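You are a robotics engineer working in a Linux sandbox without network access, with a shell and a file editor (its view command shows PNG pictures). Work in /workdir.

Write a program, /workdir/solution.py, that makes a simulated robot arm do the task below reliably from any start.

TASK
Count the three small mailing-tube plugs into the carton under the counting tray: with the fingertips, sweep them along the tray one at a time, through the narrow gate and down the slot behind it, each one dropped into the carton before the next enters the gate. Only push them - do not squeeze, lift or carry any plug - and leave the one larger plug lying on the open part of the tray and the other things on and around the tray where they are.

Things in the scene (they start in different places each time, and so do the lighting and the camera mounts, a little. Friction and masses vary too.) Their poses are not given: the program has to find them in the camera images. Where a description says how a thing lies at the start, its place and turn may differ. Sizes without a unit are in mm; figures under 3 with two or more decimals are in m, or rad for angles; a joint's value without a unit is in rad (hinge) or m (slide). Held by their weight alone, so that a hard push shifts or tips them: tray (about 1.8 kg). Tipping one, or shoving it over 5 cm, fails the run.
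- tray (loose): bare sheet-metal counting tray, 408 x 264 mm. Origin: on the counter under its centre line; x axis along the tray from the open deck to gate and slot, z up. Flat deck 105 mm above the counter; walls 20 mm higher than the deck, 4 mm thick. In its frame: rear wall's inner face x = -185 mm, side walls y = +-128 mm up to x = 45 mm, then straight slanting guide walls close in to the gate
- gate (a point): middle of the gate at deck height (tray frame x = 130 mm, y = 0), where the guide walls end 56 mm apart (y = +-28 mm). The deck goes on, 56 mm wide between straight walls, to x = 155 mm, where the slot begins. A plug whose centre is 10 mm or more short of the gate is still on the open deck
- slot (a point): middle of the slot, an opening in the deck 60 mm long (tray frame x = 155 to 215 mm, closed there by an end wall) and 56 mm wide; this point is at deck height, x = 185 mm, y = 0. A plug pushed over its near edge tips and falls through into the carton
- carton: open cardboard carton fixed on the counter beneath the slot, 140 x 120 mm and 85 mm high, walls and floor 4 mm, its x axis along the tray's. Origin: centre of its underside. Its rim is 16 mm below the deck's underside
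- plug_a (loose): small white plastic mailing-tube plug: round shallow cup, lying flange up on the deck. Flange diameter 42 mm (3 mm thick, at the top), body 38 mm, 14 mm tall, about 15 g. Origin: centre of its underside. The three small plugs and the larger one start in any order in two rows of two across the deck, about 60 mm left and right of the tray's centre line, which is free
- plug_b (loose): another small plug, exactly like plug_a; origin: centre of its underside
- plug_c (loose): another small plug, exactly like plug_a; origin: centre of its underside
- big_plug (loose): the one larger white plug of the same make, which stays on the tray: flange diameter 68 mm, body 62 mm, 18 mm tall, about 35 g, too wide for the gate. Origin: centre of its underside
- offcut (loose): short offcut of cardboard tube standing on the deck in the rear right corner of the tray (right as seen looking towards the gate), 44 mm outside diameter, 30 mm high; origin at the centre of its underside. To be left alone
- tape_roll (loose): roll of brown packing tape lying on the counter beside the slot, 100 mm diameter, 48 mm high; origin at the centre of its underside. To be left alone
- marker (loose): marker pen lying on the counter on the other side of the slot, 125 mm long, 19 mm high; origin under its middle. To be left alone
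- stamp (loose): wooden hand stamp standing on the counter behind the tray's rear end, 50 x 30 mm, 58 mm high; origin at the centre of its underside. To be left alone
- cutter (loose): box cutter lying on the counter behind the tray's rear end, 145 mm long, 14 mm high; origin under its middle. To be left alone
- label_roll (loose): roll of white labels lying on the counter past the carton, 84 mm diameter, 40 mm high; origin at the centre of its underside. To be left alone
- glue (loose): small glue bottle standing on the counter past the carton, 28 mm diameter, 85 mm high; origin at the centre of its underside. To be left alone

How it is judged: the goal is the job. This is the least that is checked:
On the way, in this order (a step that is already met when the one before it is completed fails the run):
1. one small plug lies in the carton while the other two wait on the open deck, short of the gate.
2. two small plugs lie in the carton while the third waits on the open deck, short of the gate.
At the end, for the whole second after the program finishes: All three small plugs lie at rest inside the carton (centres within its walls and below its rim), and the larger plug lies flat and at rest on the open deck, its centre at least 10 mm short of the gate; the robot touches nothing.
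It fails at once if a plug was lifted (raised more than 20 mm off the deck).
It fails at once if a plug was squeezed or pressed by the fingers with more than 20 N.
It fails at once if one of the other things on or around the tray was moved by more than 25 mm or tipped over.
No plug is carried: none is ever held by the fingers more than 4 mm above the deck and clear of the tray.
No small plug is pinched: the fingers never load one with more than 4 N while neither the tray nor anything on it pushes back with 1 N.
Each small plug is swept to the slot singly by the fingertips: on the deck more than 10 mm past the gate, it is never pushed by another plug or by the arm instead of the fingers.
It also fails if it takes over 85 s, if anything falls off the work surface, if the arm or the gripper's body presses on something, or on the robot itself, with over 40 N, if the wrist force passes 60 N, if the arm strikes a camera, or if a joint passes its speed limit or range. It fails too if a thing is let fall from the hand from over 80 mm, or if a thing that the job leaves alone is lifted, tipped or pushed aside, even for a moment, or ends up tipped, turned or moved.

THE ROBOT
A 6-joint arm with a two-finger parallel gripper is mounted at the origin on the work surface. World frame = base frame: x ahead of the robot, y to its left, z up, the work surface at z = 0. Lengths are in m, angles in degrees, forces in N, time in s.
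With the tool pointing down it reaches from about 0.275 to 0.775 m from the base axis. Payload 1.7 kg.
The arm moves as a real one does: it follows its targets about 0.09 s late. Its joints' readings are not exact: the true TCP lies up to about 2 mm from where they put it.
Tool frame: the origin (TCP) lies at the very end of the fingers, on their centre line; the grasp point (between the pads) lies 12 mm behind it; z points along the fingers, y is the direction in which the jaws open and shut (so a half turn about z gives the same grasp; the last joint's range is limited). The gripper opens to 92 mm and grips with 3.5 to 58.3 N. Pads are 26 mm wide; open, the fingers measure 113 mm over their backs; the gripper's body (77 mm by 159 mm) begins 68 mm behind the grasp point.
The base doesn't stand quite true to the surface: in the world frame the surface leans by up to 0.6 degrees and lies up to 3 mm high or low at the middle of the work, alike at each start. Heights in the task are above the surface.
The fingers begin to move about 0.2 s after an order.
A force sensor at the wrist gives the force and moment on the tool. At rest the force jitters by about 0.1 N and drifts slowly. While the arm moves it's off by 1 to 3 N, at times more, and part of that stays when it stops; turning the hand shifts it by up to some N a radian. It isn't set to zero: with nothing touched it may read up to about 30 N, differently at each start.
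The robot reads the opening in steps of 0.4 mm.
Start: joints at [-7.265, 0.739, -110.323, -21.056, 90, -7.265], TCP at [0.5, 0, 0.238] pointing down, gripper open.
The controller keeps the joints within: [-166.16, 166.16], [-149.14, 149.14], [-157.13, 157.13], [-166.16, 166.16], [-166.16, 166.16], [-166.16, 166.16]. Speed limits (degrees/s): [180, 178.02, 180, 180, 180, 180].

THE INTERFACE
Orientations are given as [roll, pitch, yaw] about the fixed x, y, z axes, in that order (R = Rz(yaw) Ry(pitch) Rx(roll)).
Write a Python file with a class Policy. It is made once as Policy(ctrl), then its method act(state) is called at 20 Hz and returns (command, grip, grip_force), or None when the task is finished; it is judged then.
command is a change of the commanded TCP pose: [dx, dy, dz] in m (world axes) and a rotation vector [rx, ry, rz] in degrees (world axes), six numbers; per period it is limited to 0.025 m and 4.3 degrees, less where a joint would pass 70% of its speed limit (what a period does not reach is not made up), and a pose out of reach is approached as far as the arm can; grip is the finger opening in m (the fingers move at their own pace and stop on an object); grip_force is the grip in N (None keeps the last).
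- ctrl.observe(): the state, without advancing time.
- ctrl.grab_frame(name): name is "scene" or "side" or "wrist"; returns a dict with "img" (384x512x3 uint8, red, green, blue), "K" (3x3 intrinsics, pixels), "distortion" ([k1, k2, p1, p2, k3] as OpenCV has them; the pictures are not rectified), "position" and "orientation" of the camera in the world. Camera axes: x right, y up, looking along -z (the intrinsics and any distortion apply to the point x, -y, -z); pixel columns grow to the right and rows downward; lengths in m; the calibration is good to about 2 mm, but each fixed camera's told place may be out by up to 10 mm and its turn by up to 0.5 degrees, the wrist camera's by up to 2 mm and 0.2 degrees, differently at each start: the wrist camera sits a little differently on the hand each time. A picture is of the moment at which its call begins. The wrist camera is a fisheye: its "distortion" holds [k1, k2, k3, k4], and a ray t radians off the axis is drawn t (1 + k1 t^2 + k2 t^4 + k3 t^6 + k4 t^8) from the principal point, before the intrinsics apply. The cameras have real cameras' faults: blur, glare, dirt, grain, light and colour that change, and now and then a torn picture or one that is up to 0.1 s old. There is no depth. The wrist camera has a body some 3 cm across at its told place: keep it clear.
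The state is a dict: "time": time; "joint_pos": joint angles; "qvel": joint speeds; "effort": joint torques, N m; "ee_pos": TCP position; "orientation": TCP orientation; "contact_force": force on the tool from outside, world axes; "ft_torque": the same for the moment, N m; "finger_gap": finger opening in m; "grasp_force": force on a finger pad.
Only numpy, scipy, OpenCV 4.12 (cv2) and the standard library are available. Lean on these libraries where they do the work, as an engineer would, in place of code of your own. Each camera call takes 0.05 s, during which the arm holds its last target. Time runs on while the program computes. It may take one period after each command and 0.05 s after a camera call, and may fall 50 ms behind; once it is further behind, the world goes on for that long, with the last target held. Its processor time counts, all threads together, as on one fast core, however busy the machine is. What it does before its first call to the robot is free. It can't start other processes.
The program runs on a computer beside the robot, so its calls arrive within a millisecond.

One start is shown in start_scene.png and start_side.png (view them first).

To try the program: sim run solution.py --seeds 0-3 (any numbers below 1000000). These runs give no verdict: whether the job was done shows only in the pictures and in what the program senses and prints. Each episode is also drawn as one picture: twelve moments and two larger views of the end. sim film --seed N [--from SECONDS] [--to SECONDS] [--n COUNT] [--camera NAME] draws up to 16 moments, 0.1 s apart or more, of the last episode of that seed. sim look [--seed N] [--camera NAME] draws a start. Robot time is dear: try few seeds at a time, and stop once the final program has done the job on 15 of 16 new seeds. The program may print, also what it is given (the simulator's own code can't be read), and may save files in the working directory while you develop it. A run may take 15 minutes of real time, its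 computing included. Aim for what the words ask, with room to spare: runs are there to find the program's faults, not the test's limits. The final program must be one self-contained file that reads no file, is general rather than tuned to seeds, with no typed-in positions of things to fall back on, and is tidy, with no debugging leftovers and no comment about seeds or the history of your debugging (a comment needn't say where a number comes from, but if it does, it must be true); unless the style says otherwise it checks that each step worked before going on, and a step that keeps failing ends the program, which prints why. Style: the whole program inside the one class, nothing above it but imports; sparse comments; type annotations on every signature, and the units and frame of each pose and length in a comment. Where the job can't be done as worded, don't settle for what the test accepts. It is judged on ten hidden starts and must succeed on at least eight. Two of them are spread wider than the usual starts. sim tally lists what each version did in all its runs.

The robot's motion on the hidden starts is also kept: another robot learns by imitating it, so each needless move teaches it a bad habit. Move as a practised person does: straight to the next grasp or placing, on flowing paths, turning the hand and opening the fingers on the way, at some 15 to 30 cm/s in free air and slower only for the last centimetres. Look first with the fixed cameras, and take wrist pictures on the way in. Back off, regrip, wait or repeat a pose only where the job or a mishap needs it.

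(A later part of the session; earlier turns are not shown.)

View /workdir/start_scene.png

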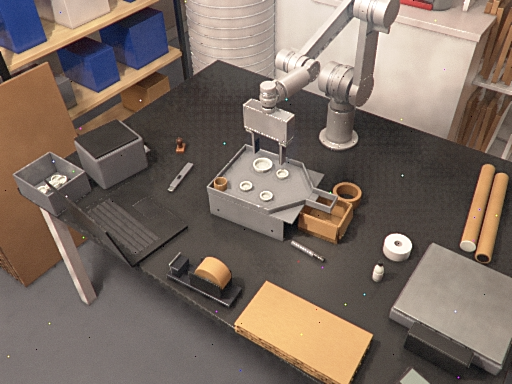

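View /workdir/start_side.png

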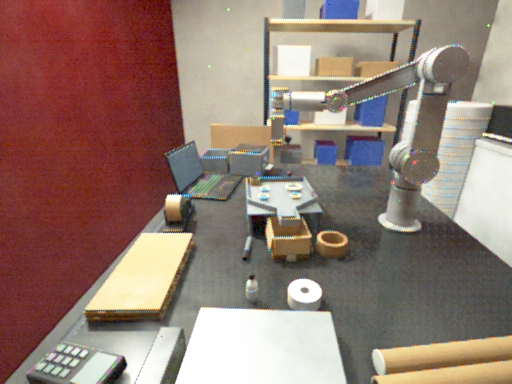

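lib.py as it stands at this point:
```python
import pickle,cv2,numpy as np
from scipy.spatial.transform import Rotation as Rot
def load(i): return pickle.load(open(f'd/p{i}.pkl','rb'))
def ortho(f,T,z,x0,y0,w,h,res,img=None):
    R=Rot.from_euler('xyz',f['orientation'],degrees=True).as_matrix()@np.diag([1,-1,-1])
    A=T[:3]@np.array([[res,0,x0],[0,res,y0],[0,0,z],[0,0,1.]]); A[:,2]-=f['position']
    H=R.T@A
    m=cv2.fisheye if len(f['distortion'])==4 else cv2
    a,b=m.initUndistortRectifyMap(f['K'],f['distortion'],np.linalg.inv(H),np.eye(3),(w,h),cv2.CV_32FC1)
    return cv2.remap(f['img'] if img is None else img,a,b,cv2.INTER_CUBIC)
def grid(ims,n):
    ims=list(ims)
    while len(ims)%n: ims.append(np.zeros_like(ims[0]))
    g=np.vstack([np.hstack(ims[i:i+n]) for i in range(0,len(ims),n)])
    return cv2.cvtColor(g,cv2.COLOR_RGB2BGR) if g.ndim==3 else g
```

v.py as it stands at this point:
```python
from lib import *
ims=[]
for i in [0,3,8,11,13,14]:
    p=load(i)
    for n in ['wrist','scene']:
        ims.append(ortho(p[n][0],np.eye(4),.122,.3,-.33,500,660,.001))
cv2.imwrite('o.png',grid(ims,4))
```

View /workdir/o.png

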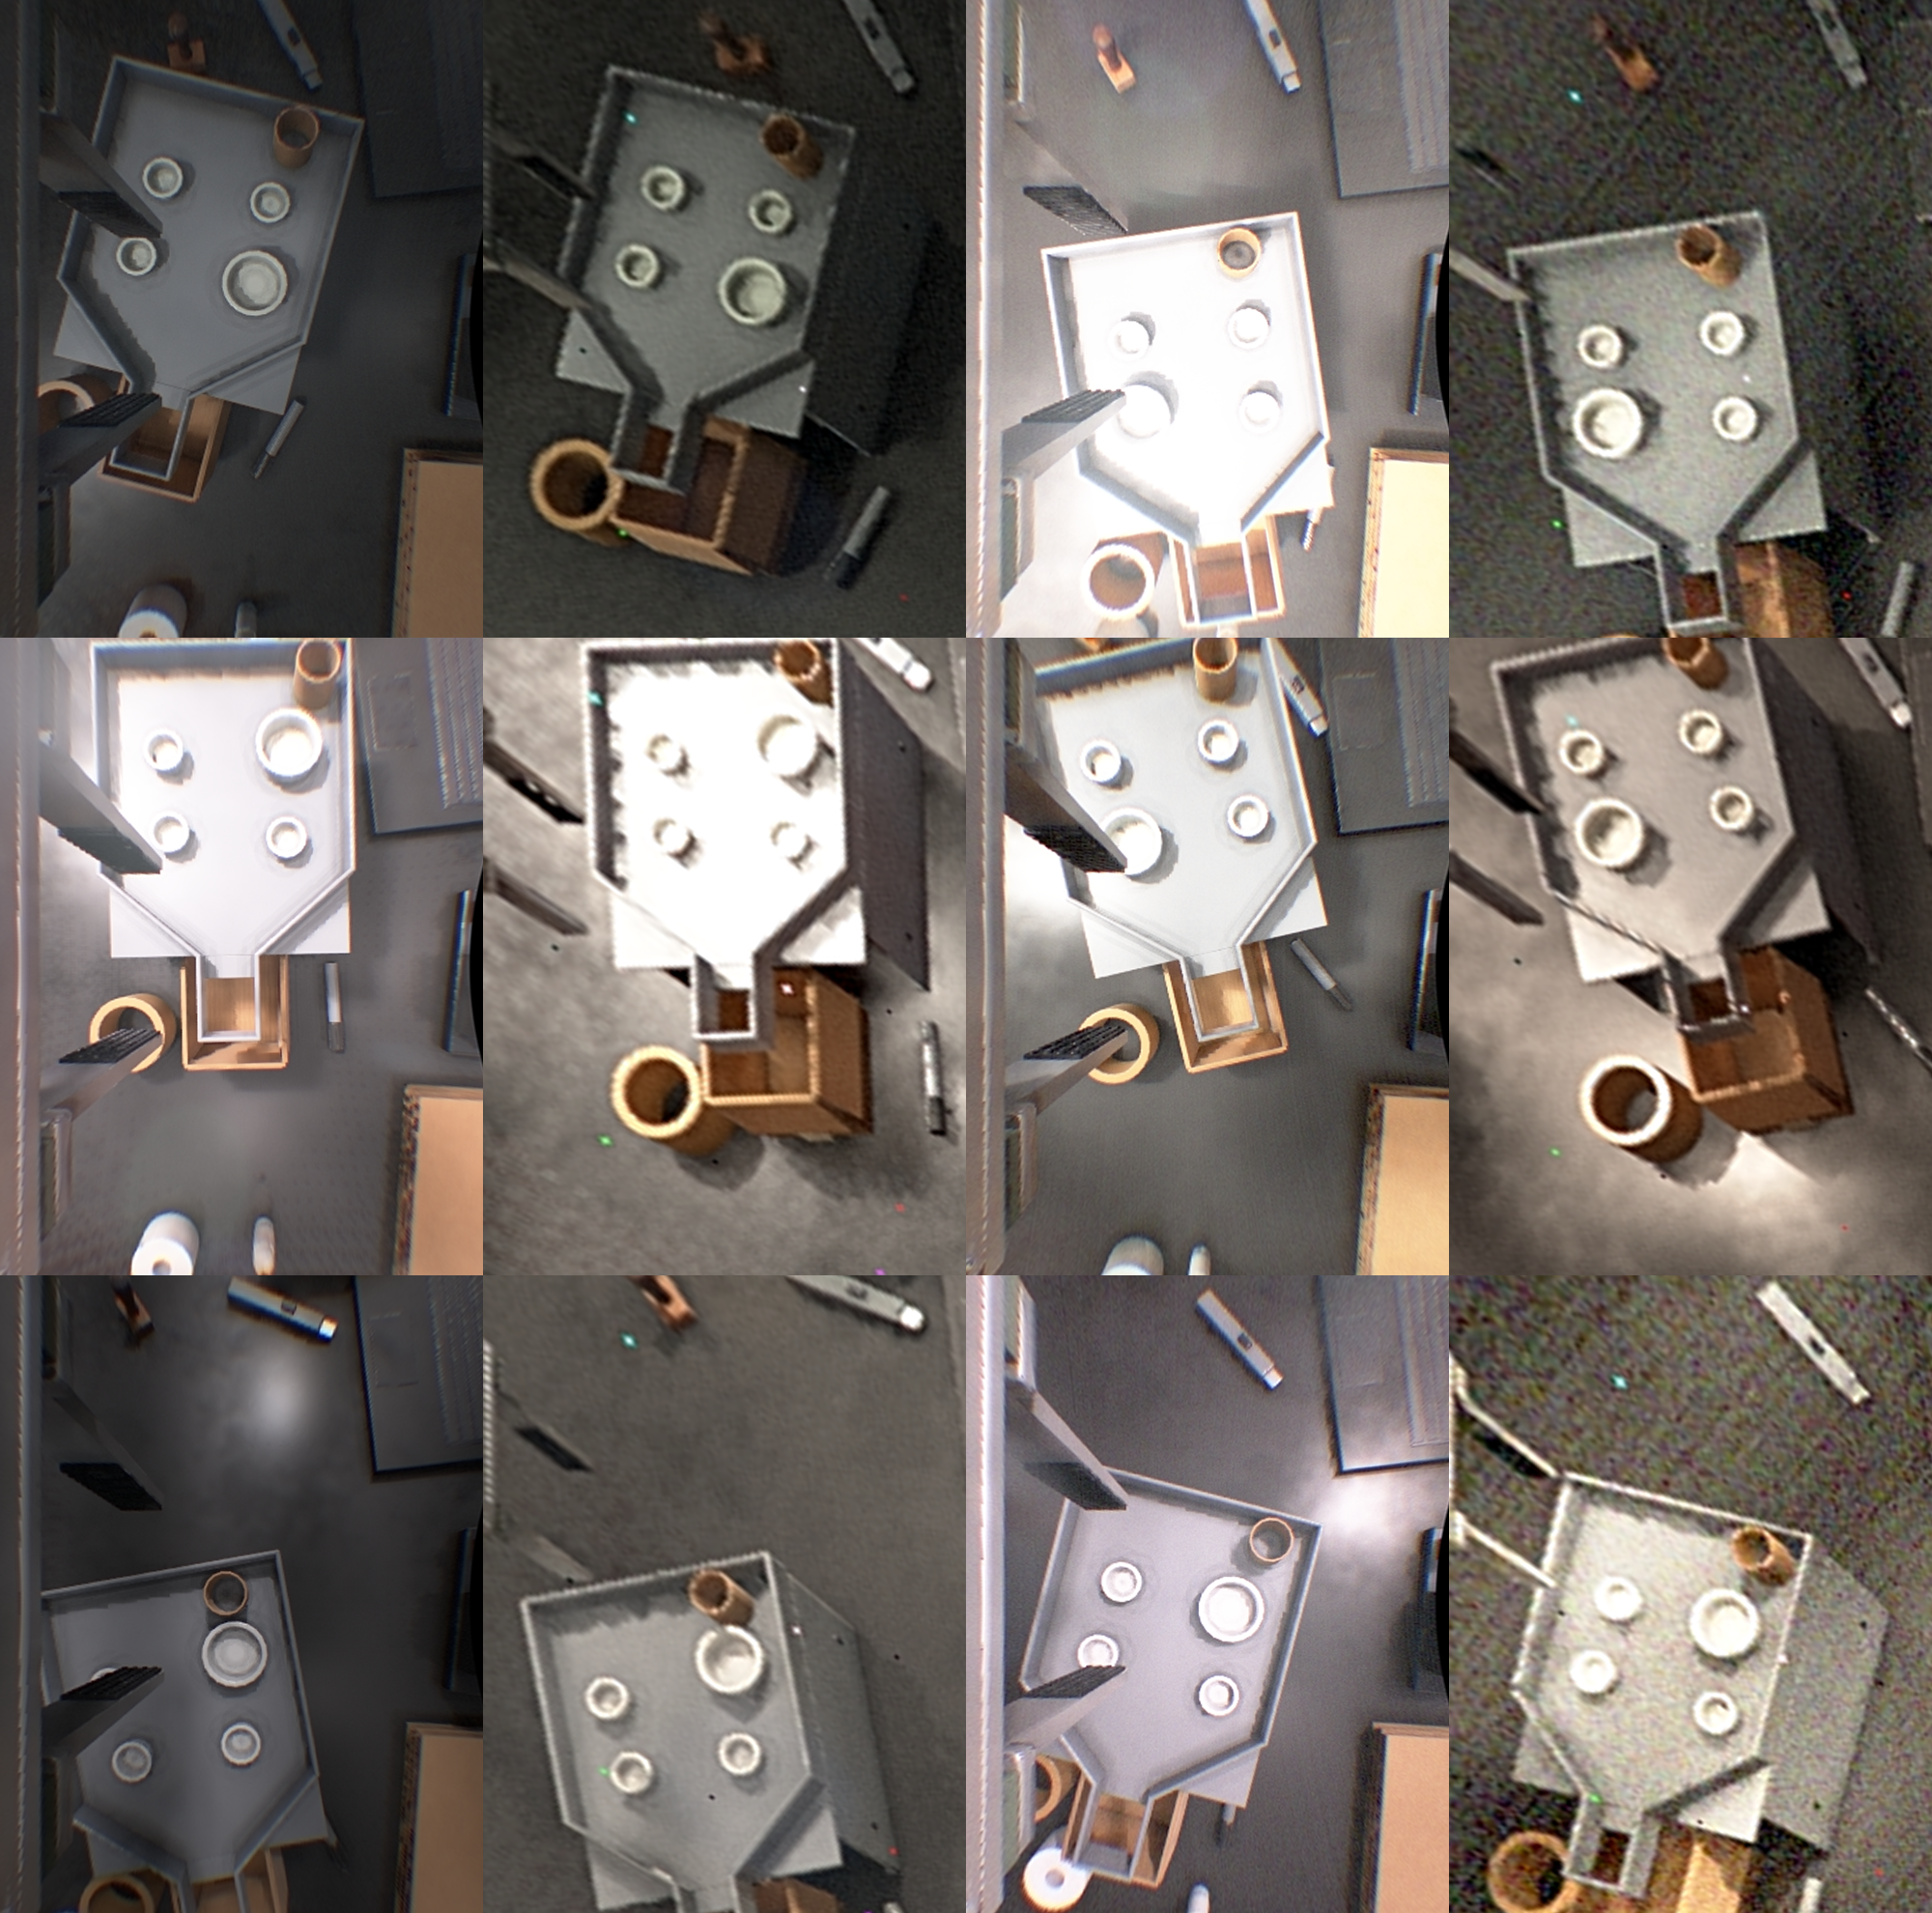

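```bash
cd /workdir; cat > perc.py <<'E'
import cv2
import numpy as np
from scipy import fft, ndimage, optimize
from scipy.spatial.transform import Rotation


class Perc:
    DECK = 0.105
    WALL_H = 0.020
    SMALL_R, SMALL_H = 0.021, 0.014
    BIG_R, BIG_H = 0.034, 0.018
    TUBE_R, TUBE_H = 0.022, 0.030
    WALL_LINE = np.array([[-0.187, 0.0], [-0.187, 0.130], [0.046, 0.130], [0.131, 0.030], [0.217, 0.030], [0.217, 0.0]])
    TRAY_MAP = (-0.200, -0.145, 430, 291, 0.001)
    TABLE_MAP = (0.100, -0.480, 480, 480, 0.002)
    def __init__(self):
        cv2.setNumThreads(1)
        half=self.WALL_LINE[1:-1]
        self.outline=np.vstack([half,half[::-1]*[1,-1]])
        mids,normals=[],[]
        for a,b in zip(self.outline,np.roll(self.outline,-1,0)):
            L=np.linalg.norm(b-a); t=(b-a)/L
            for s in np.linspace(0.014,L-0.014,int(L/0.016)):
                mids.append(a+s*t); normals.append([-t[1],t[0]])
        self.mids,self.normals=np.array(mids),np.array(normals)
        self.yaws=np.radians(np.arange(0,360,3.))
        self.spectra=[]
        n=160
        for yaw in self.yaws:
            t=np.zeros((n,n),np.complex64)
            turn=np.exp(1j*yaw)
            nn=(self.normals@[1,1j])*turn
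            for s in np.linspace(-0.006,0.006,5):
                p=((self.mids@[1,1j])*turn+1j*nn*s)/0.006
                np.add.at(t,(np.round(p.imag).astype(int)%n,np.round(p.real).astype(int)%n),nn**2/(5*len(nn)))
            self.spectra.append(np.conj(fft.fft2(t)))
        self.spectra=np.array(self.spectra)

    @staticmethod
    def pose(p,rot):
        T=np.eye(4); T[:3,:3]=rot.as_matrix(); T[:3,3]=p; return T

    def view(self,f,T,z,grid):
        x0,y0,w,h,res=grid
        R=Rotation.from_euler('xyz',f['orientation'],degrees=True).as_matrix()@np.diag([1,-1,-1])
        A=T[:3]@np.array([[res,0,x0],[0,res,y0],[0,0,z],[0,0,1.]]); A[:,2]-=f['position']
        lens=cv2.fisheye if len(f['distortion'])==4 else cv2
        u,v=lens.initUndistortRectifyMap(f['K'],f['distortion'],np.linalg.inv(R.T@A),np.eye(3),(w,h),cv2.CV_32FC1)
        img=cv2.remap(f['img'].astype(np.float32),u,v,cv2.INTER_LINEAR,borderMode=cv2.BORDER_REPLICATE)
        seen=((u>2)&(u<509)&(v>2)&(v<381)&(np.hypot(u-256,v-192)<270)).astype(np.uint8)
        inv=np.linalg.inv(T); eye=(inv@np.append(f['position'],1))[:3]
        g=f['gap']/2
        for box in ([(-.041,.041),(-.083,.083),(-.115,-.076)],[(-.016,.016),(g-.002,g+.014),(-.08,.002)],[(-.016,.016),(-g-.014,-g+.002),(-.08,.002)]):
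            c=np.array(np.meshgrid(*box,[1.])).reshape(4,-1)
            c=(inv@f['tool']@c)[:3].T
            c=eye[:2]+(c[:,:2]-eye[:2])*((eye[2]-z)/(eye[2]-c[:,2:]))
            cv2.fillConvexPoly(seen,cv2.convexHull(np.round((c-[x0,y0])/res).astype(np.int32)),0)
        return img,seen

    @staticmethod
    def shade(img): return np.log(img.mean(2)+12)

    def search(self,frames):
        total=0
        for f,slack in frames:
            img,seen=self.view(f,np.eye(4),self.DECK+self.WALL_H,self.TABLE_MAP)
            g=cv2.GaussianBlur(self.shade(img),(0,0),1.3)
            xx,yy,xy=(cv2.Sobel(g,-1,a,b,scale=.25) for a,b in((2,0),(0,2),(1,1)))
            ridge=(yy-xx-2j*xy)*(xx+yy<0)*seen
            ridge/=np.abs(ridge)+0.015
            ridge=ndimage.gaussian_filter(ridge,1.8)[::3,::3]
            s=fft.ifft2(self.spectra*fft.fft2(ridge.astype(np.complex64))).real
            total=total+ndimage.maximum_filter(s,(1,slack,slack))
        k,r,c=np.unravel_index(total.argmax(),total.shape)
        other=total[np.cos(self.yaws-self.yaws[k])<.95].max()
        return self.pose([self.TABLE_MAP[0]+c*.006,self.TABLE_MAP[1]+r*.006,0],Rotation.from_euler('z',self.yaws[k])),total.max(),other

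    def fit(self,f,T,reaches,free):
        top=self.DECK+self.WALL_H
        off=np.arange(-30,30.1,1.)*.001
        tang=self.normals[:,::-1]*[1,-1]
        pts=self.mids[:,None,None]+off[:,None,None]*self.normals[:,None,None]+np.arange(-7,8,2.)[:,None]*.001*tang[:,None,None]
        for reach in reaches:
            x0,y0,_,_,res=grid=(-.22,-.165,470,331,.001)
            img,seen=self.view(f,T,top,grid)
            m=((pts-[x0,y0])/res).astype(np.float32).reshape(len(pts),-1,2)
            prof=cv2.remap(self.shade(img),m,None,cv2.INTER_LINEAR,borderMode=cv2.BORDER_REPLICATE).reshape(pts.shape[:3]).mean(2)
            vis=cv2.remap(seen,m,None,cv2.INTER_NEAREST).reshape(pts.shape[:3]).min(2)
            ridge=-ndimage.gaussian_filter1d(prof,1.6,axis=1,order=2)*vis
            eye=(np.linalg.inv(T)@np.append(f['position'],1))[:3]
            p=np.c_[self.mids,np.full(len(self.mids),top)]
            ray=p-eye
            n3=np.c_[self.normals,-(self.normals*ray[:,:2]).sum(1)/ray[:,2]]
            J=np.c_[n3,np.cross(p,n3)]
            idx=np.arange(len(p))
            k=np.where(np.abs(off)<=reach,ridge,-1).argmax(1)
            a,b,c=ridge[idx,k-1],ridge[idx,k],ridge[idx,k+1]
            ok=(b>.004)&(b>=a)&(b>=c)&(a*c!=0)
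            d=(off[k]+.0005*(a-c)/np.minimum(a-2*b+c,-1e-9))[ok]
            sol=optimize.least_squares(lambda q:np.r_[J[ok]@(q*free)-d,.0007*q],np.zeros(6),jac=lambda q:np.vstack([J[ok]*free,.0007*np.eye(6)]),loss='cauchy',f_scale=reach/6)
            q=sol.x*free
            T=T@self.pose(q[:3],Rotation.from_rotvec(q[3:]))
            r=sol.fun[:-6]
        return T,(np.abs(r)<.0012).sum()/len(p),np.median(np.abs(r))

    def rings(self,chan,seen,edges,eps):
        g=cv2.GaussianBlur(chan,(0,0),1.0)
        gx,gy=cv2.Sobel(g,-1,1,0,scale=1/8),cv2.Sobel(g,-1,0,1,scale=1/8)
        w=seen/(np.hypot(gx,gy)+eps)
        n=int(max(r for r,_ in edges)*1000)+4
        y,x=np.mgrid[-n:n+1,-n:n+1].astype(np.float32); rho=np.hypot(x,y)+1e-6
        k=sum(s*np.exp(-.5*(rho-r*1000)**2) for r,s in edges); k/=np.abs(k).sum()
        return cv2.filter2D(gx*w,-1,k*x/rho)+cv2.filter2D(gy*w,-1,k*y/rho)

    def peaks(self,m,n,r):
        m=m.copy(); out=[]
        x0,y0,_,_,res=self.TRAY_MAP
        for _ in range(n):
            _,v,_,(c,rr)=cv2.minMaxLoc(m)
            out.append((x0+c*res,y0+rr*res,v)); cv2.circle(m,(c,rr),r,-1,-1)
        return np.array(out)
    def maps(self,f,T):
        img,seen=self.view(f,T,self.DECK+self.SMALL_H,self.TRAY_MAP)
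        s=self.rings(self.shade(img),seen,[(.021,-1),(.016,1)],.005)
        img,seen=self.view(f,T,self.DECK+self.BIG_H,self.TRAY_MAP)
        b=self.rings(self.shade(img),seen,[(.034,-1),(.028,1)],.005)
        t=0
        for z in (0,self.TUBE_H):
            img,seen=self.view(f,T,self.DECK+z,self.TRAY_MAP)
            t=t+self.rings(np.log((img[...,0]+12)/(img[...,2]+12)),seen,[(.022,-1)],.02)/2
        return s,b,t
E
cat > t1.py <<'E'
from lib import *; from perc import *; import time
np.set_printoptions(precision=1,suppress=True,linewidth=200)
P=Perc(); ims=[]; prof=[];profb=[]
for i in range(16):
    p=load(i); s=p['s']; F={}
    for n in ['wrist','scene']:
        f=dict(p[n][0]); f['img']=np.median([q['img'] for q in p[n]],0); f['gap']=s['finger_gap']; f['tool']=P.pose(s['ee_pos'],Rot.from_euler('xyz',s['orientation'],degrees=True)); F[n]=f
    t=time.process_time()
    T0,sc,ot=P.search([(F['wrist'],1),(F['scene'],5)]); t1=time.process_time()
    T,q,e=P.fit(F['wrist'],T0,[.012],np.array([1,1,0,0,0,1.]))
    T,q,e=P.fit(F['wrist'],T,[.006,.004],np.ones(6)); t2=time.process_time()
    Ts,qs,es=P.fit(F['scene'],T,[.022,.008,.005],np.array([1,1,0,0,0,1.]))
    print(i,'search %.2f %.2f'%(sc,ot),'T',T[:3,3]*1e3,np.round(Rot.from_matrix(T[:3,:3]).as_euler('ZYX',degrees=True),2).tolist(),'q %.2f %.2f'%(q,e*1e3),'scene',(Ts-T)[:2,3]*1e3,'%.2f %.2f'%(qs,es*1e3),'t %.2f %.2f'%(t1-t,t2-t1))
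    for n,TT in(('wrist',T),('scene',Ts)):
        m=P.maps(F[n],TT); a=P.peaks(m[0],4,30); b=P.peaks(m[1],2,30); c=P.peaks(m[2][:,:100],2,30)
        a[:3]=a[:3][np.argsort(a[:3,0]+a[:3,1]*3)]
        print('    ',n,' | '.join(' '.join('(%4.0f %4.0f %.2f)'%(x*1e3,y*1e3,v) for x,y,v in k) for k in(a,b,c)))
        img,seen=P.view(F[n],TT,.125,P.TRAY_MAP); img=(img*(.6+.4*seen[...,None])).astype(np.uint8)
        px=lambda p:np.round((np.array(p)-[-.2,-.145])*1000).astype(np.int32)
        cv2.polylines(img,[px(P.outline)],True,(255,0,0)); ims.append(img)
        if n=='wrist':
            v=P.view(F[n],TT,.119,P.TRAY_MAP)[0].mean(2); prof.append(cv2.warpPolar(v,(60,90),tuple(map(float,px(a[0,:2]))),30,cv2.INTER_LINEAR).mean(0))
            v=P.view(F[n],TT,.123,P.TRAY_MAP)[0].mean(2); profb.append(cv2.warpPolar(v,(80,90),tuple(map(float,px(b[0,:2]))),40,cv2.INTER_LINEAR).mean(0))
cv2.imwrite('o.png',grid(ims,4))
print(np.c_[np.arange(60)/2,np.gradient(np.mean(prof,0))][24:50].T);print(np.c_[np.arange(80)/2,np.gradient(np.mean(profb,0))][48:76].T)
E
python3 t1.py
```

View /workdir/o.png

```text
0 search 0.60 0.34 T [500.5 -54.    0.1] [104.77, -0.02, -0.37] q 0.55 0.13 scene [14.9  8.5] 0.75 0.61 t 1.19 0.09
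     wrist ( -86  -59 0.90) (   1  -66 0.50) ( -82   56 0.43) ( 196  -46 0.31) | (   1  -66 0.89) ( -84  -61 0.32) | (-156  -68 0.31) (-194   54 0.22)
     scene ( -85  -60 0.84) ( -82   55 0.87) (   3   61 0.89) ( 198   -7 0.36) | (   1  -66 0.80) ( 187    1 0.37) | (-157  -65 0.55) (-140  -91 0.29)
1 search 0.79 0.37 T [559.3  76.3  -0.6] [92.95, -0.01, 0.04] q 0.73 0.19 scene [ 7.2 -0. ] 0.86 0.55 t 0.36 0.06
     wrist ( -85  -62 0.90) (   2  -61 0.90) (  -1   63 0.90) ( -81   58 0.48) | ( -80   58 0.91) ( 165    0 0.36) | (-158  -92 0.40) (-190 -111 0.17)
     scene ( -83  -64 0.61) (   5  -63 0.56) (   1   60 0.61) ( 201   18 0.34) | ( -78   55 0.55) ( 190    0 0.39) | (-157  -89 0.50) (-177  -66 0.27)
2 search 0.70 0.32 T [566.2  52.9  -1.5] [87.22, 0.18, -0.11] q 0.71 0.12 scene [ 7.1 18.9] 0.66 0.82 t 1.25 0.10
     wrist (  12  -59 0.83) ( -90   56 0.80) (   0   58 0.83) (-155  -96 0.33) | ( -85  -63 0.77) ( 158  107 0.42) | (-154  -95 0.30) (-190 -111 0.17)
     scene (  13  -60 0.68) ( -88   54 0.63) (   2   57 0.62) ( -77 -140 0.37) | ( -83  -65 0.62) ( 186    1 0.42) | (-156  -90 0.50) (-134 -111 0.26)
3 search 0.75 0.37 T [536.8  95.2  -0.9] [82.01, -0.22, 0.79] q 0.67 0.36 scene [-14.6   2.1] 0.73 0.36 t 1.30 0.10
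     wrist (  67 -141 0.36) ( -77  -65 0.50) (  13  -64 0.42) ( 205  -46 0.30) | ( 164    0 0.40) ( 163  102 0.39) | (-157  -66 0.42) (-168 -126 0.14)
     scene ( -76  -67 0.84) (  14  -65 0.84) ( -81   60 0.82) ( 203   17 0.42) | (   2   61 0.82) ( 192    1 0.38) | (-159  -67 0.51) (-183  -48 0.26)
4 search 0.68 0.38 T [507.3 100.   -2.4] [83.43, 0.16, 0.36] q 0.60 0.17 scene [ -4.  -10.6] 0.67 0.76 t 0.42 0.10
     wrist ( -87  -57 0.51) (   3  -64 0.91) ( 205  -46 0.45) ( 130  -78 0.36) | ( -85  -56 0.93) ( 163    0 0.35) | (-155 -101 0.41) (-168 -129 0.19)
     scene (   7  -65 0.78) ( -89   71 0.77) (   2   61 0.72) ( 156  -66 0.45) | ( -83  -58 0.73) ( 192    2 0.44) | (-155  -96 0.46) (-177  -75 0.29)
5 search 0.59 0.37 T [539.  115.   -4.1] [77.03, -0.44, 0.03] q 0.66 0.24 scene [-13.3  -8.5] 0.44 1.34 t 0.97 0.11
     wrist ( -85  -59 0.83) (  12  -57 0.43) (   8   61 0.67) (-163 -102 0.39) | (  13  -57 0.87) ( 157  108 0.48) | (-156  -99 0.29) (-190 -102 0.16)
     scene ( -83  -60 0.81) ( -76   65 0.77) (  11   62 0.51) (-176 -112 0.38) | (  18  -58 0.82) (-159 -101 0.45) | (-156  -95 0.54) (-182  -76 0.27)
6 search 0.73 0.35 T [546.4  -6.9  -0.2] [81.51, 0.12, -0.09] q 0.68 0.12 scene [-10.9   6.5] 0.67 0.58 t 1.00 0.10
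     wrist ( -87  -64 0.91) (  14  -58 0.88) (   3   70 0.59) (-161 -106 0.37) | ( -78   63 0.46) ( 189    0 0.40) | (-155 -102 0.40) (-184 -111 0.21)
     scene ( -86  -67 0.79) (  15  -61 0.79) (   4   68 0.81) ( 198  -11 0.33) | ( -77   61 0.79) ( 192    0 0.37) | (-159  -97 0.43) (-134 -114 0.23)
7 search 0.73 0.38 T [544.4 -42.5   0.9] [86.37, 0.23, -0.36] q 0.67 0.14 scene [12.4  0.6] 0.89 0.32 t 0.47 0.11
     wrist ( -91  -56 0.78) (  -1  -68 0.81) ( -81   58 0.42) ( 141   48 0.33) | (  14   65 0.43) ( 204    0 0.33) | (-158  -86 0.32) (-195   30 0.22)
     scene ( -91  -57 0.84) (  -1  -70 0.88) ( -81   57 0.82) (-175 -108 0.39) | (  14   64 0.75) ( 189    1 0.42) | (-160  -83 0.45) (-136 -102 0.28)
8 search 0.70 0.39 T [ 532.8 -133.2    2.2] [88.78, 0.04, -0.13] q 0.67 0.16 scene [13.7 -1.1] 0.62 0.77 t 0.95 0.10
     wrist (-169  -99 0.31) (  10  -63 0.75) (   1   59 0.32) ( -74  -70 0.31) | ( -85  -67 0.72) ( 206    0 0.32) | (-159  -98 0.38) (-124  -90 0.26)
     scene (-178 -107 0.40) ( -85   63 0.35) ( 198   -8 0.36) (   1   59 0.35) | ( -85  -69 0.40) (-162  -97 0.40) | (-161  -91 0.41) (-186  -68 0.24)
9 search 0.67 0.32 T [538.4 -35.   -1. ] [79.17, -0.28, -0.61] q 0.66 0.17 scene [ 6.5 12.5] 0.81 0.63 t 0.41 0.10
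     wrist ( -81  -59 0.80) (   1  -60 0.78) (   7   57 0.53) (-174  -70 0.31) | ( 183  108 0.40) ( 204   -1 0.39) | (-158  -68 0.35) (-195  -86 0.20)
     scene ( -81  -61 0.82) (   3  -61 0.83) (   7   57 0.86) ( 173  -65 0.40) | ( -84   70 0.80) ( 190    1 0.40) | (-159  -66 0.57) (-133  -86 0.30)
10 search 0.82 0.39 T [573.4 -30.7   0.6] [99.08, 0.23, -0.55] q 0.75 0.18 scene [ 3.1 13.6] 0.84 0.34 t 1.45 0.11
     wrist ( -91  -59 0.87) (   3  -60 0.86) ( -91   62 0.83) ( 204  -14 0.33) | (   9   69 0.73) ( 173   -1 0.41) | (-153  -68 0.44) (-101  -63 0.30)
     scene ( -90  -60 0.85) (   4  -61 0.83) ( -90   62 0.75) (-159  -56 0.48) | (  11   69 0.81) ( 188    1 0.43) | (-151  -64 0.56) (-133  -90 0.31)
11 search 0.67 0.40 T [ 522.8 -133.4    1.4] [76.91, 0.02, -0.31] q 0.64 0.17 scene [-2.3 -9.7] 0.66 0.73 t 0.49 0.13
     wrist (-177 -115 0.38) ( -81  -57 0.74) (   2  -70 0.77) (-169  -74 0.37) | ( 206    0 0.33) (-172  -63 0.30) | (-155  -75 0.48) (-194 -114 0.31)
     scene ( -81  -58 0.80) (   3  -71 0.87) ( -89   68 0.80) (-170  -64 0.43) | (   2   56 0.82) ( 194    1 0.36) | (-162  -69 0.50) (-130  -87 0.28)
12 search 0.78 0.40 T [558.9 -71.5   1.8] [82.65, -0.03, -0.54] q 0.71 0.20 scene [0.5 6.6] 0.88 0.29 t 1.28 0.11
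     wrist ( -89  -64 0.70) (   7  -69 0.74) ( -76   71 0.55) (   1   69 0.37) | (   1   70 0.55) ( 189    0 0.43) | (-153  -84 0.40) (-195 -110 0.32)
     scene ( -88  -65 0.62) (   9  -71 0.63) ( -76   71 0.75) (-175 -109 0.40) | (   2   69 0.69) ( 190    2 0.38) | (-154  -81 0.54) (-183  -62 0.26)
13 search 0.57 0.31 T [490.8 162.7  -1. ] [79.81, -0.02, 0.34] q 0.59 0.12 scene [11.2  5. ] 0.62 0.74 t 0.41 0.10
     wrist ( -91  -68 0.47) (   4  -57 0.92) ( 144  -47 0.39) ( 141   52 0.33) | ( -91  -68 0.93) ( 150   95 0.35) | (-152  -72 0.31) (-101  -65 0.18)
     scene (   6  -59 0.85) ( -77   65 0.83) (   3   56 0.75) (-164  -63 0.53) | ( -89  -70 0.80) ( 189    1 0.37) | (-155  -69 0.50) (-176  -47 0.25)
14 search 0.61 0.33 T [495.6  76.5  -2.3] [104.64, -0.35, 0.06] q 0.51 0.08 scene [ 6.7 12.9] 0.63 0.87 t 0.90 0.06
     wrist ( -77  -59 0.41) (  13  -71 0.86) ( 146  -46 0.36) (-165  -84 0.32) | ( -79  -60 0.86) (  -3  -72 0.29) | (-157  -82 0.31) (-190  -87 0.13)
     scene (  12  -73 0.76) ( -78   56 0.58) (   2   60 0.59) (-172 -107 0.40) | ( -79  -63 0.71) ( 186  -18 0.37) | (-157  -78 0.49) (-171  -50 0.26)
15 search 0.74 0.36 T [563.2  45.9   0.1] [75.65, -0.69, 0.26] q 0.67 0.16 scene [ 5.2 12. ] 0.68 0.71 t 1.18 0.08
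     wrist ( -82  -56 0.67) (   5  -68 0.72) (   8   58 0.70) ( 204  -14 0.36) | ( 165  111 0.53) ( -83   72 0.40) | (-158  -69 0.36) (-193  -83 0.15)
     scene ( -83  -56 0.82) (   5  -68 0.84) (   8   56 0.83) (-168  -59 0.39) | ( -83   70 0.87) ( 189    0 0.38) | (-160  -64 0.50) (-132  -81 0.23)
[[ 12.   12.5  13.   13.5  14.   14.5  15.   15.5  16.   16.5  17.   17.5  18.   18.5  19.   19.5  20.   20.5  21.   21.5  22.   22.5  23.   23.5  24.   24.5]
 [ -1.2  -0.5   0.2   1.    1.9   3.    4.5   5.8   6.2   5.6   4.1   2.4   1.1  -0.1  -1.8  -4.2  -7.2  -9.9 -10.8  -9.7  -6.9  -3.8  -2.   -0.8   0.1   0.7]]
[[ 24.   24.5  25.   25.5  26.   26.5  27.   27.5  28.   28.5  29.   29.5  30.   30.5  31.   31.5  32.   32.5  33.   33.5  34.   34.5  35.   35.5  36.   36.5  37.   37.5]
 [ -1.1  -0.6   0.5   1.5   2.7   4.3   5.9   7.1   7.4   6.7   5.3   3.4   2.    1.3   0.6  -0.3  -2.3  -5.6  -9.2 -11.5 -11.3  -9.1  -6.4  -3.9  -2.1  -0.9  -0.2   0.2]]
```

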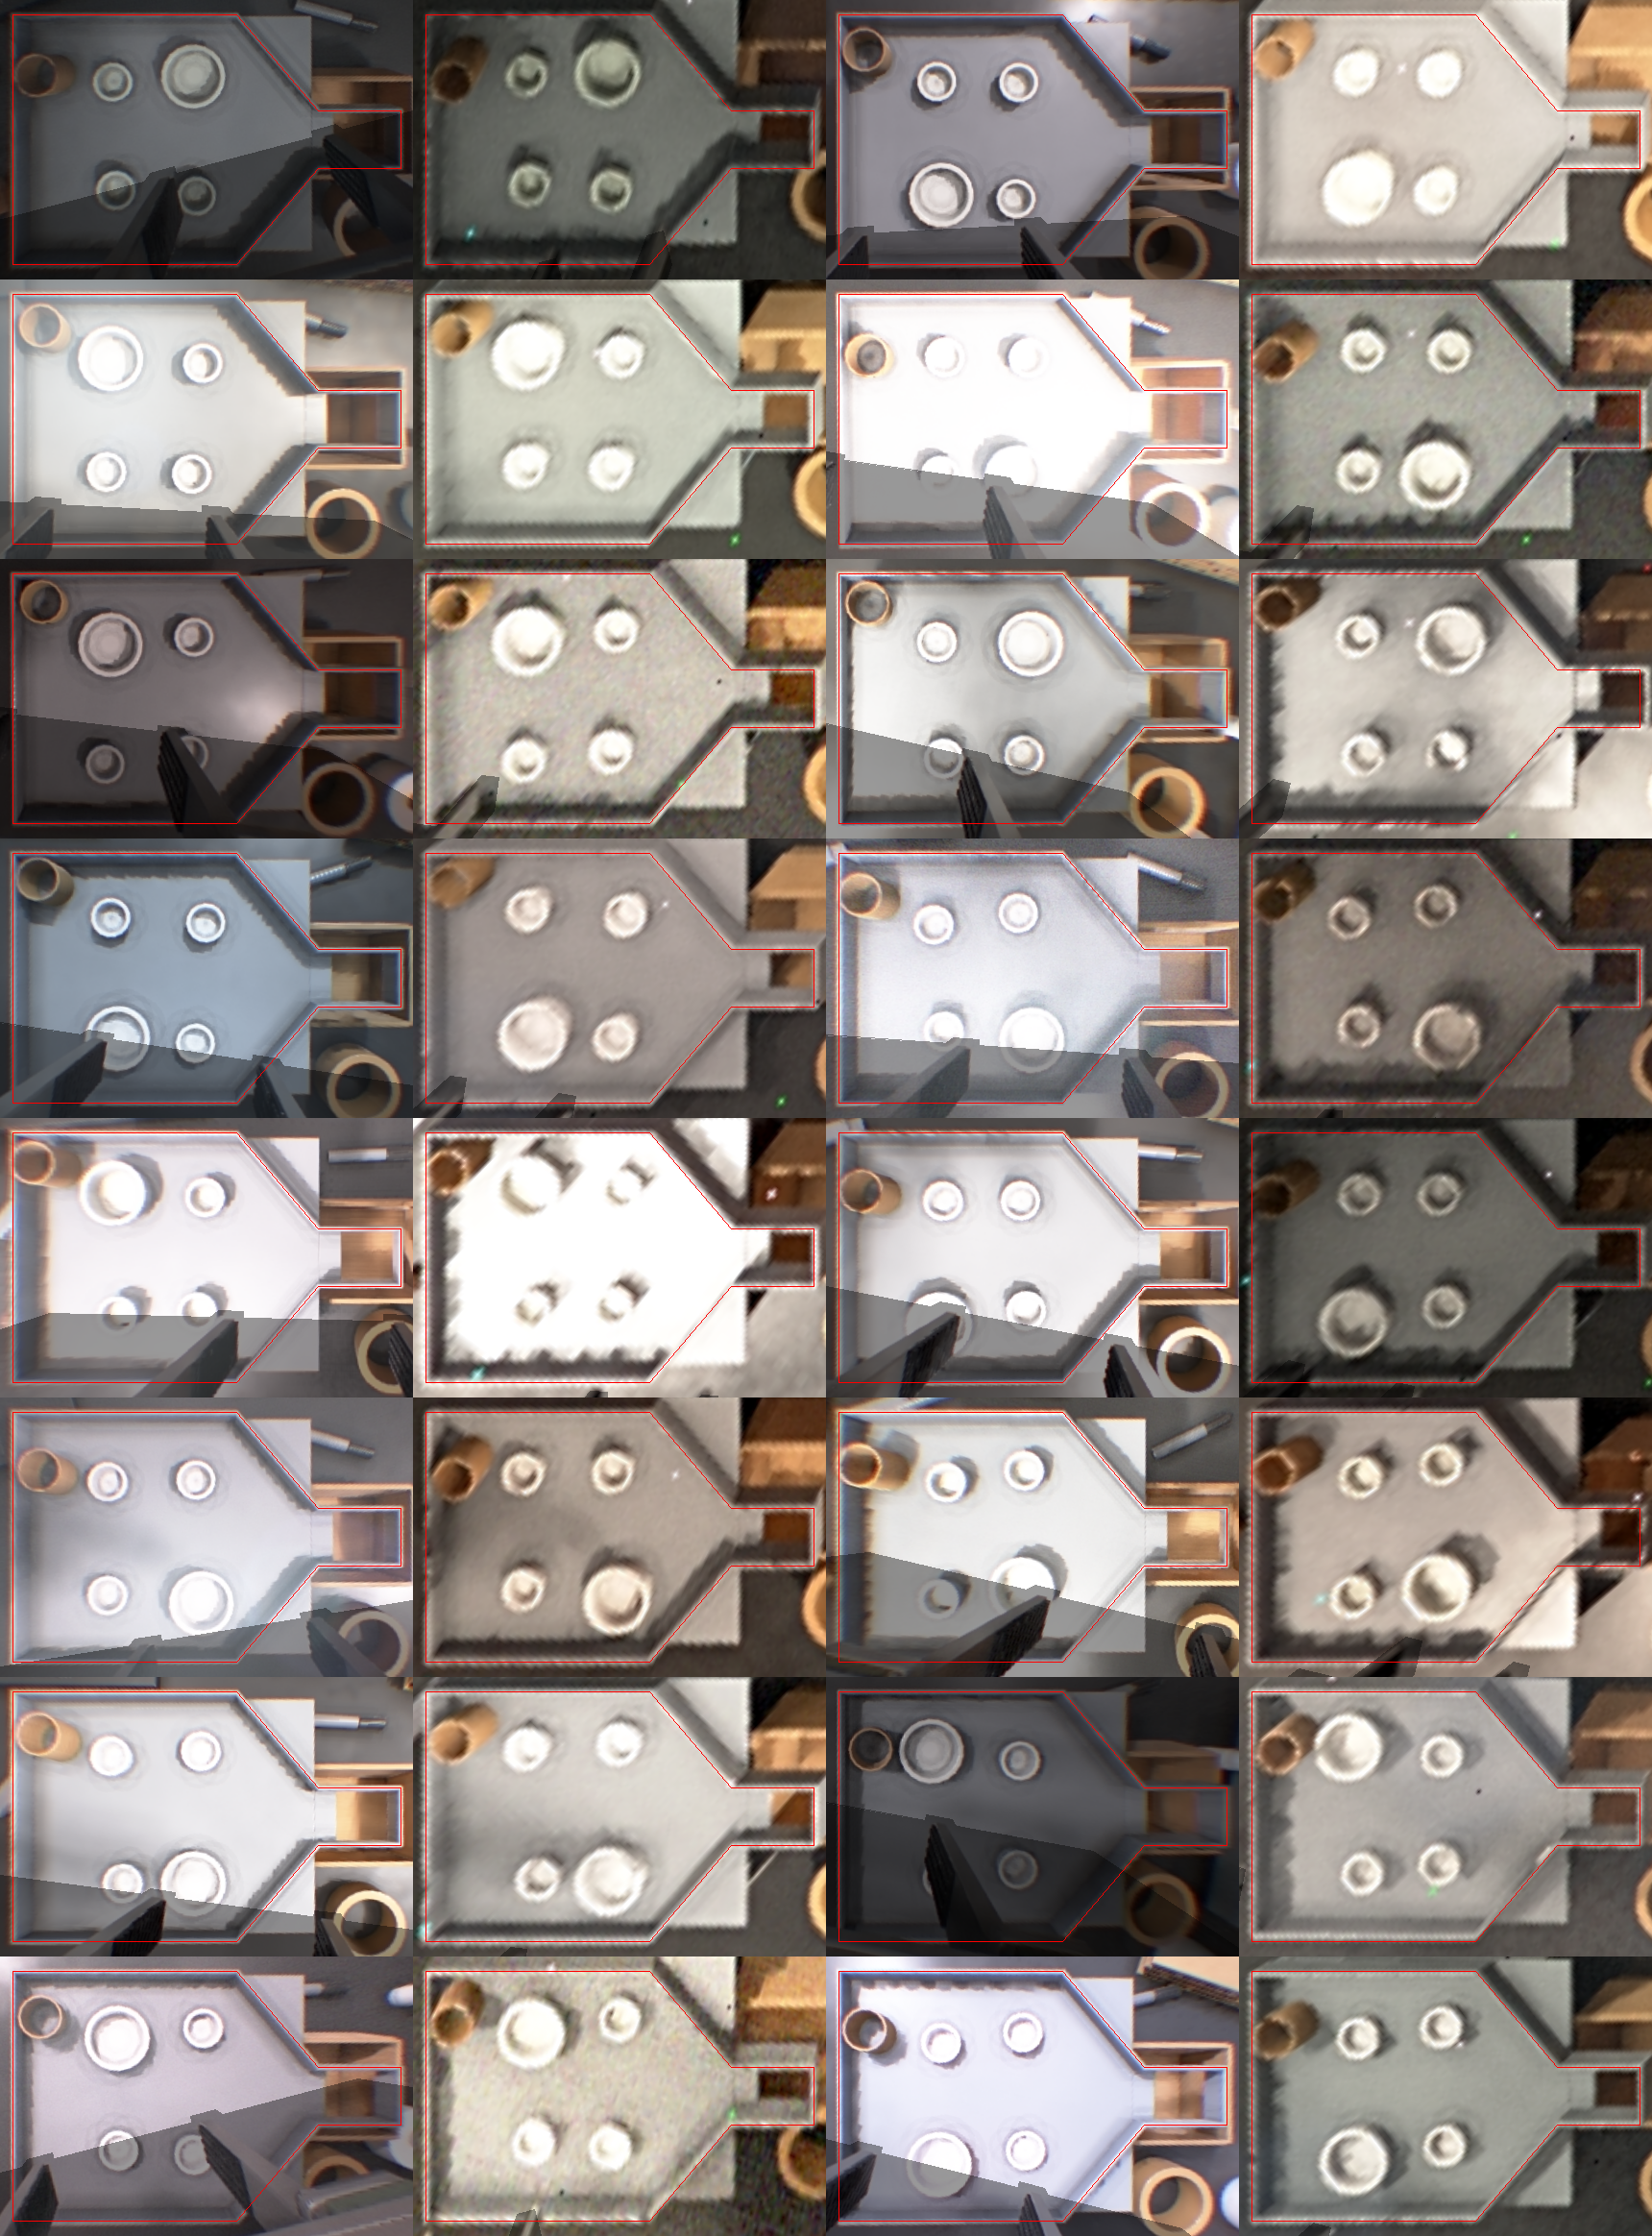

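```bash
cd /workdir; cat > v.py <<'E'
from lib import *; from perc import *
ims=[]
for i in [1,6,12]:
    p=load(i); s=p['s']; T=Perc.pose(s['ee_pos'],Rot.from_euler('xyz',s['orientation'],degrees=True))
    f=p['wrist'][0]
    im=ortho(f,T,0,-.05,-.08,500,800,.0002); im=(255*(im/255)**.7).astype(np.uint8)
    for x in (-13,0,13): cv2.line(im,(int((x+50)*5),0),(int((x+50)*5),800),(255,0,0))
    for y in (-56.5,-46,46,56.5): cv2.line(im,(0,int((y+80)*5)),(500,int((y+80)*5)),(255,0,0))
    ims.append(im)
cv2.imwrite('o.png',grid(ims,3))
ims=[]
for i in [1,2,6,12]:
    p=load(i); s=p['s']; T=Perc.pose(s['ee_pos'],Rot.from_euler('xyz',s['orientation'],degrees=True))
    T=T@Perc.pose([0,0,0],Rot.from_matrix([[0,0,1],[1,0,0],[0,1,0]]))
    f=p['scene'][0]
    im=ortho(f,T,0.0,-.12,-.2,480,460,.0005,np.median([q['img'] for q in p['scene']],0).astype(np.uint8))
    for y in (0,-80,-120): cv2.line(im,(0,(y+200)*2),(500,(y+200)*2),(255,0,0))
    ims.append(im)
cv2.imwrite('s.png',grid(ims,4))
E
python3 v.py
```

View /workdir/o.png

View /workdir/s.png

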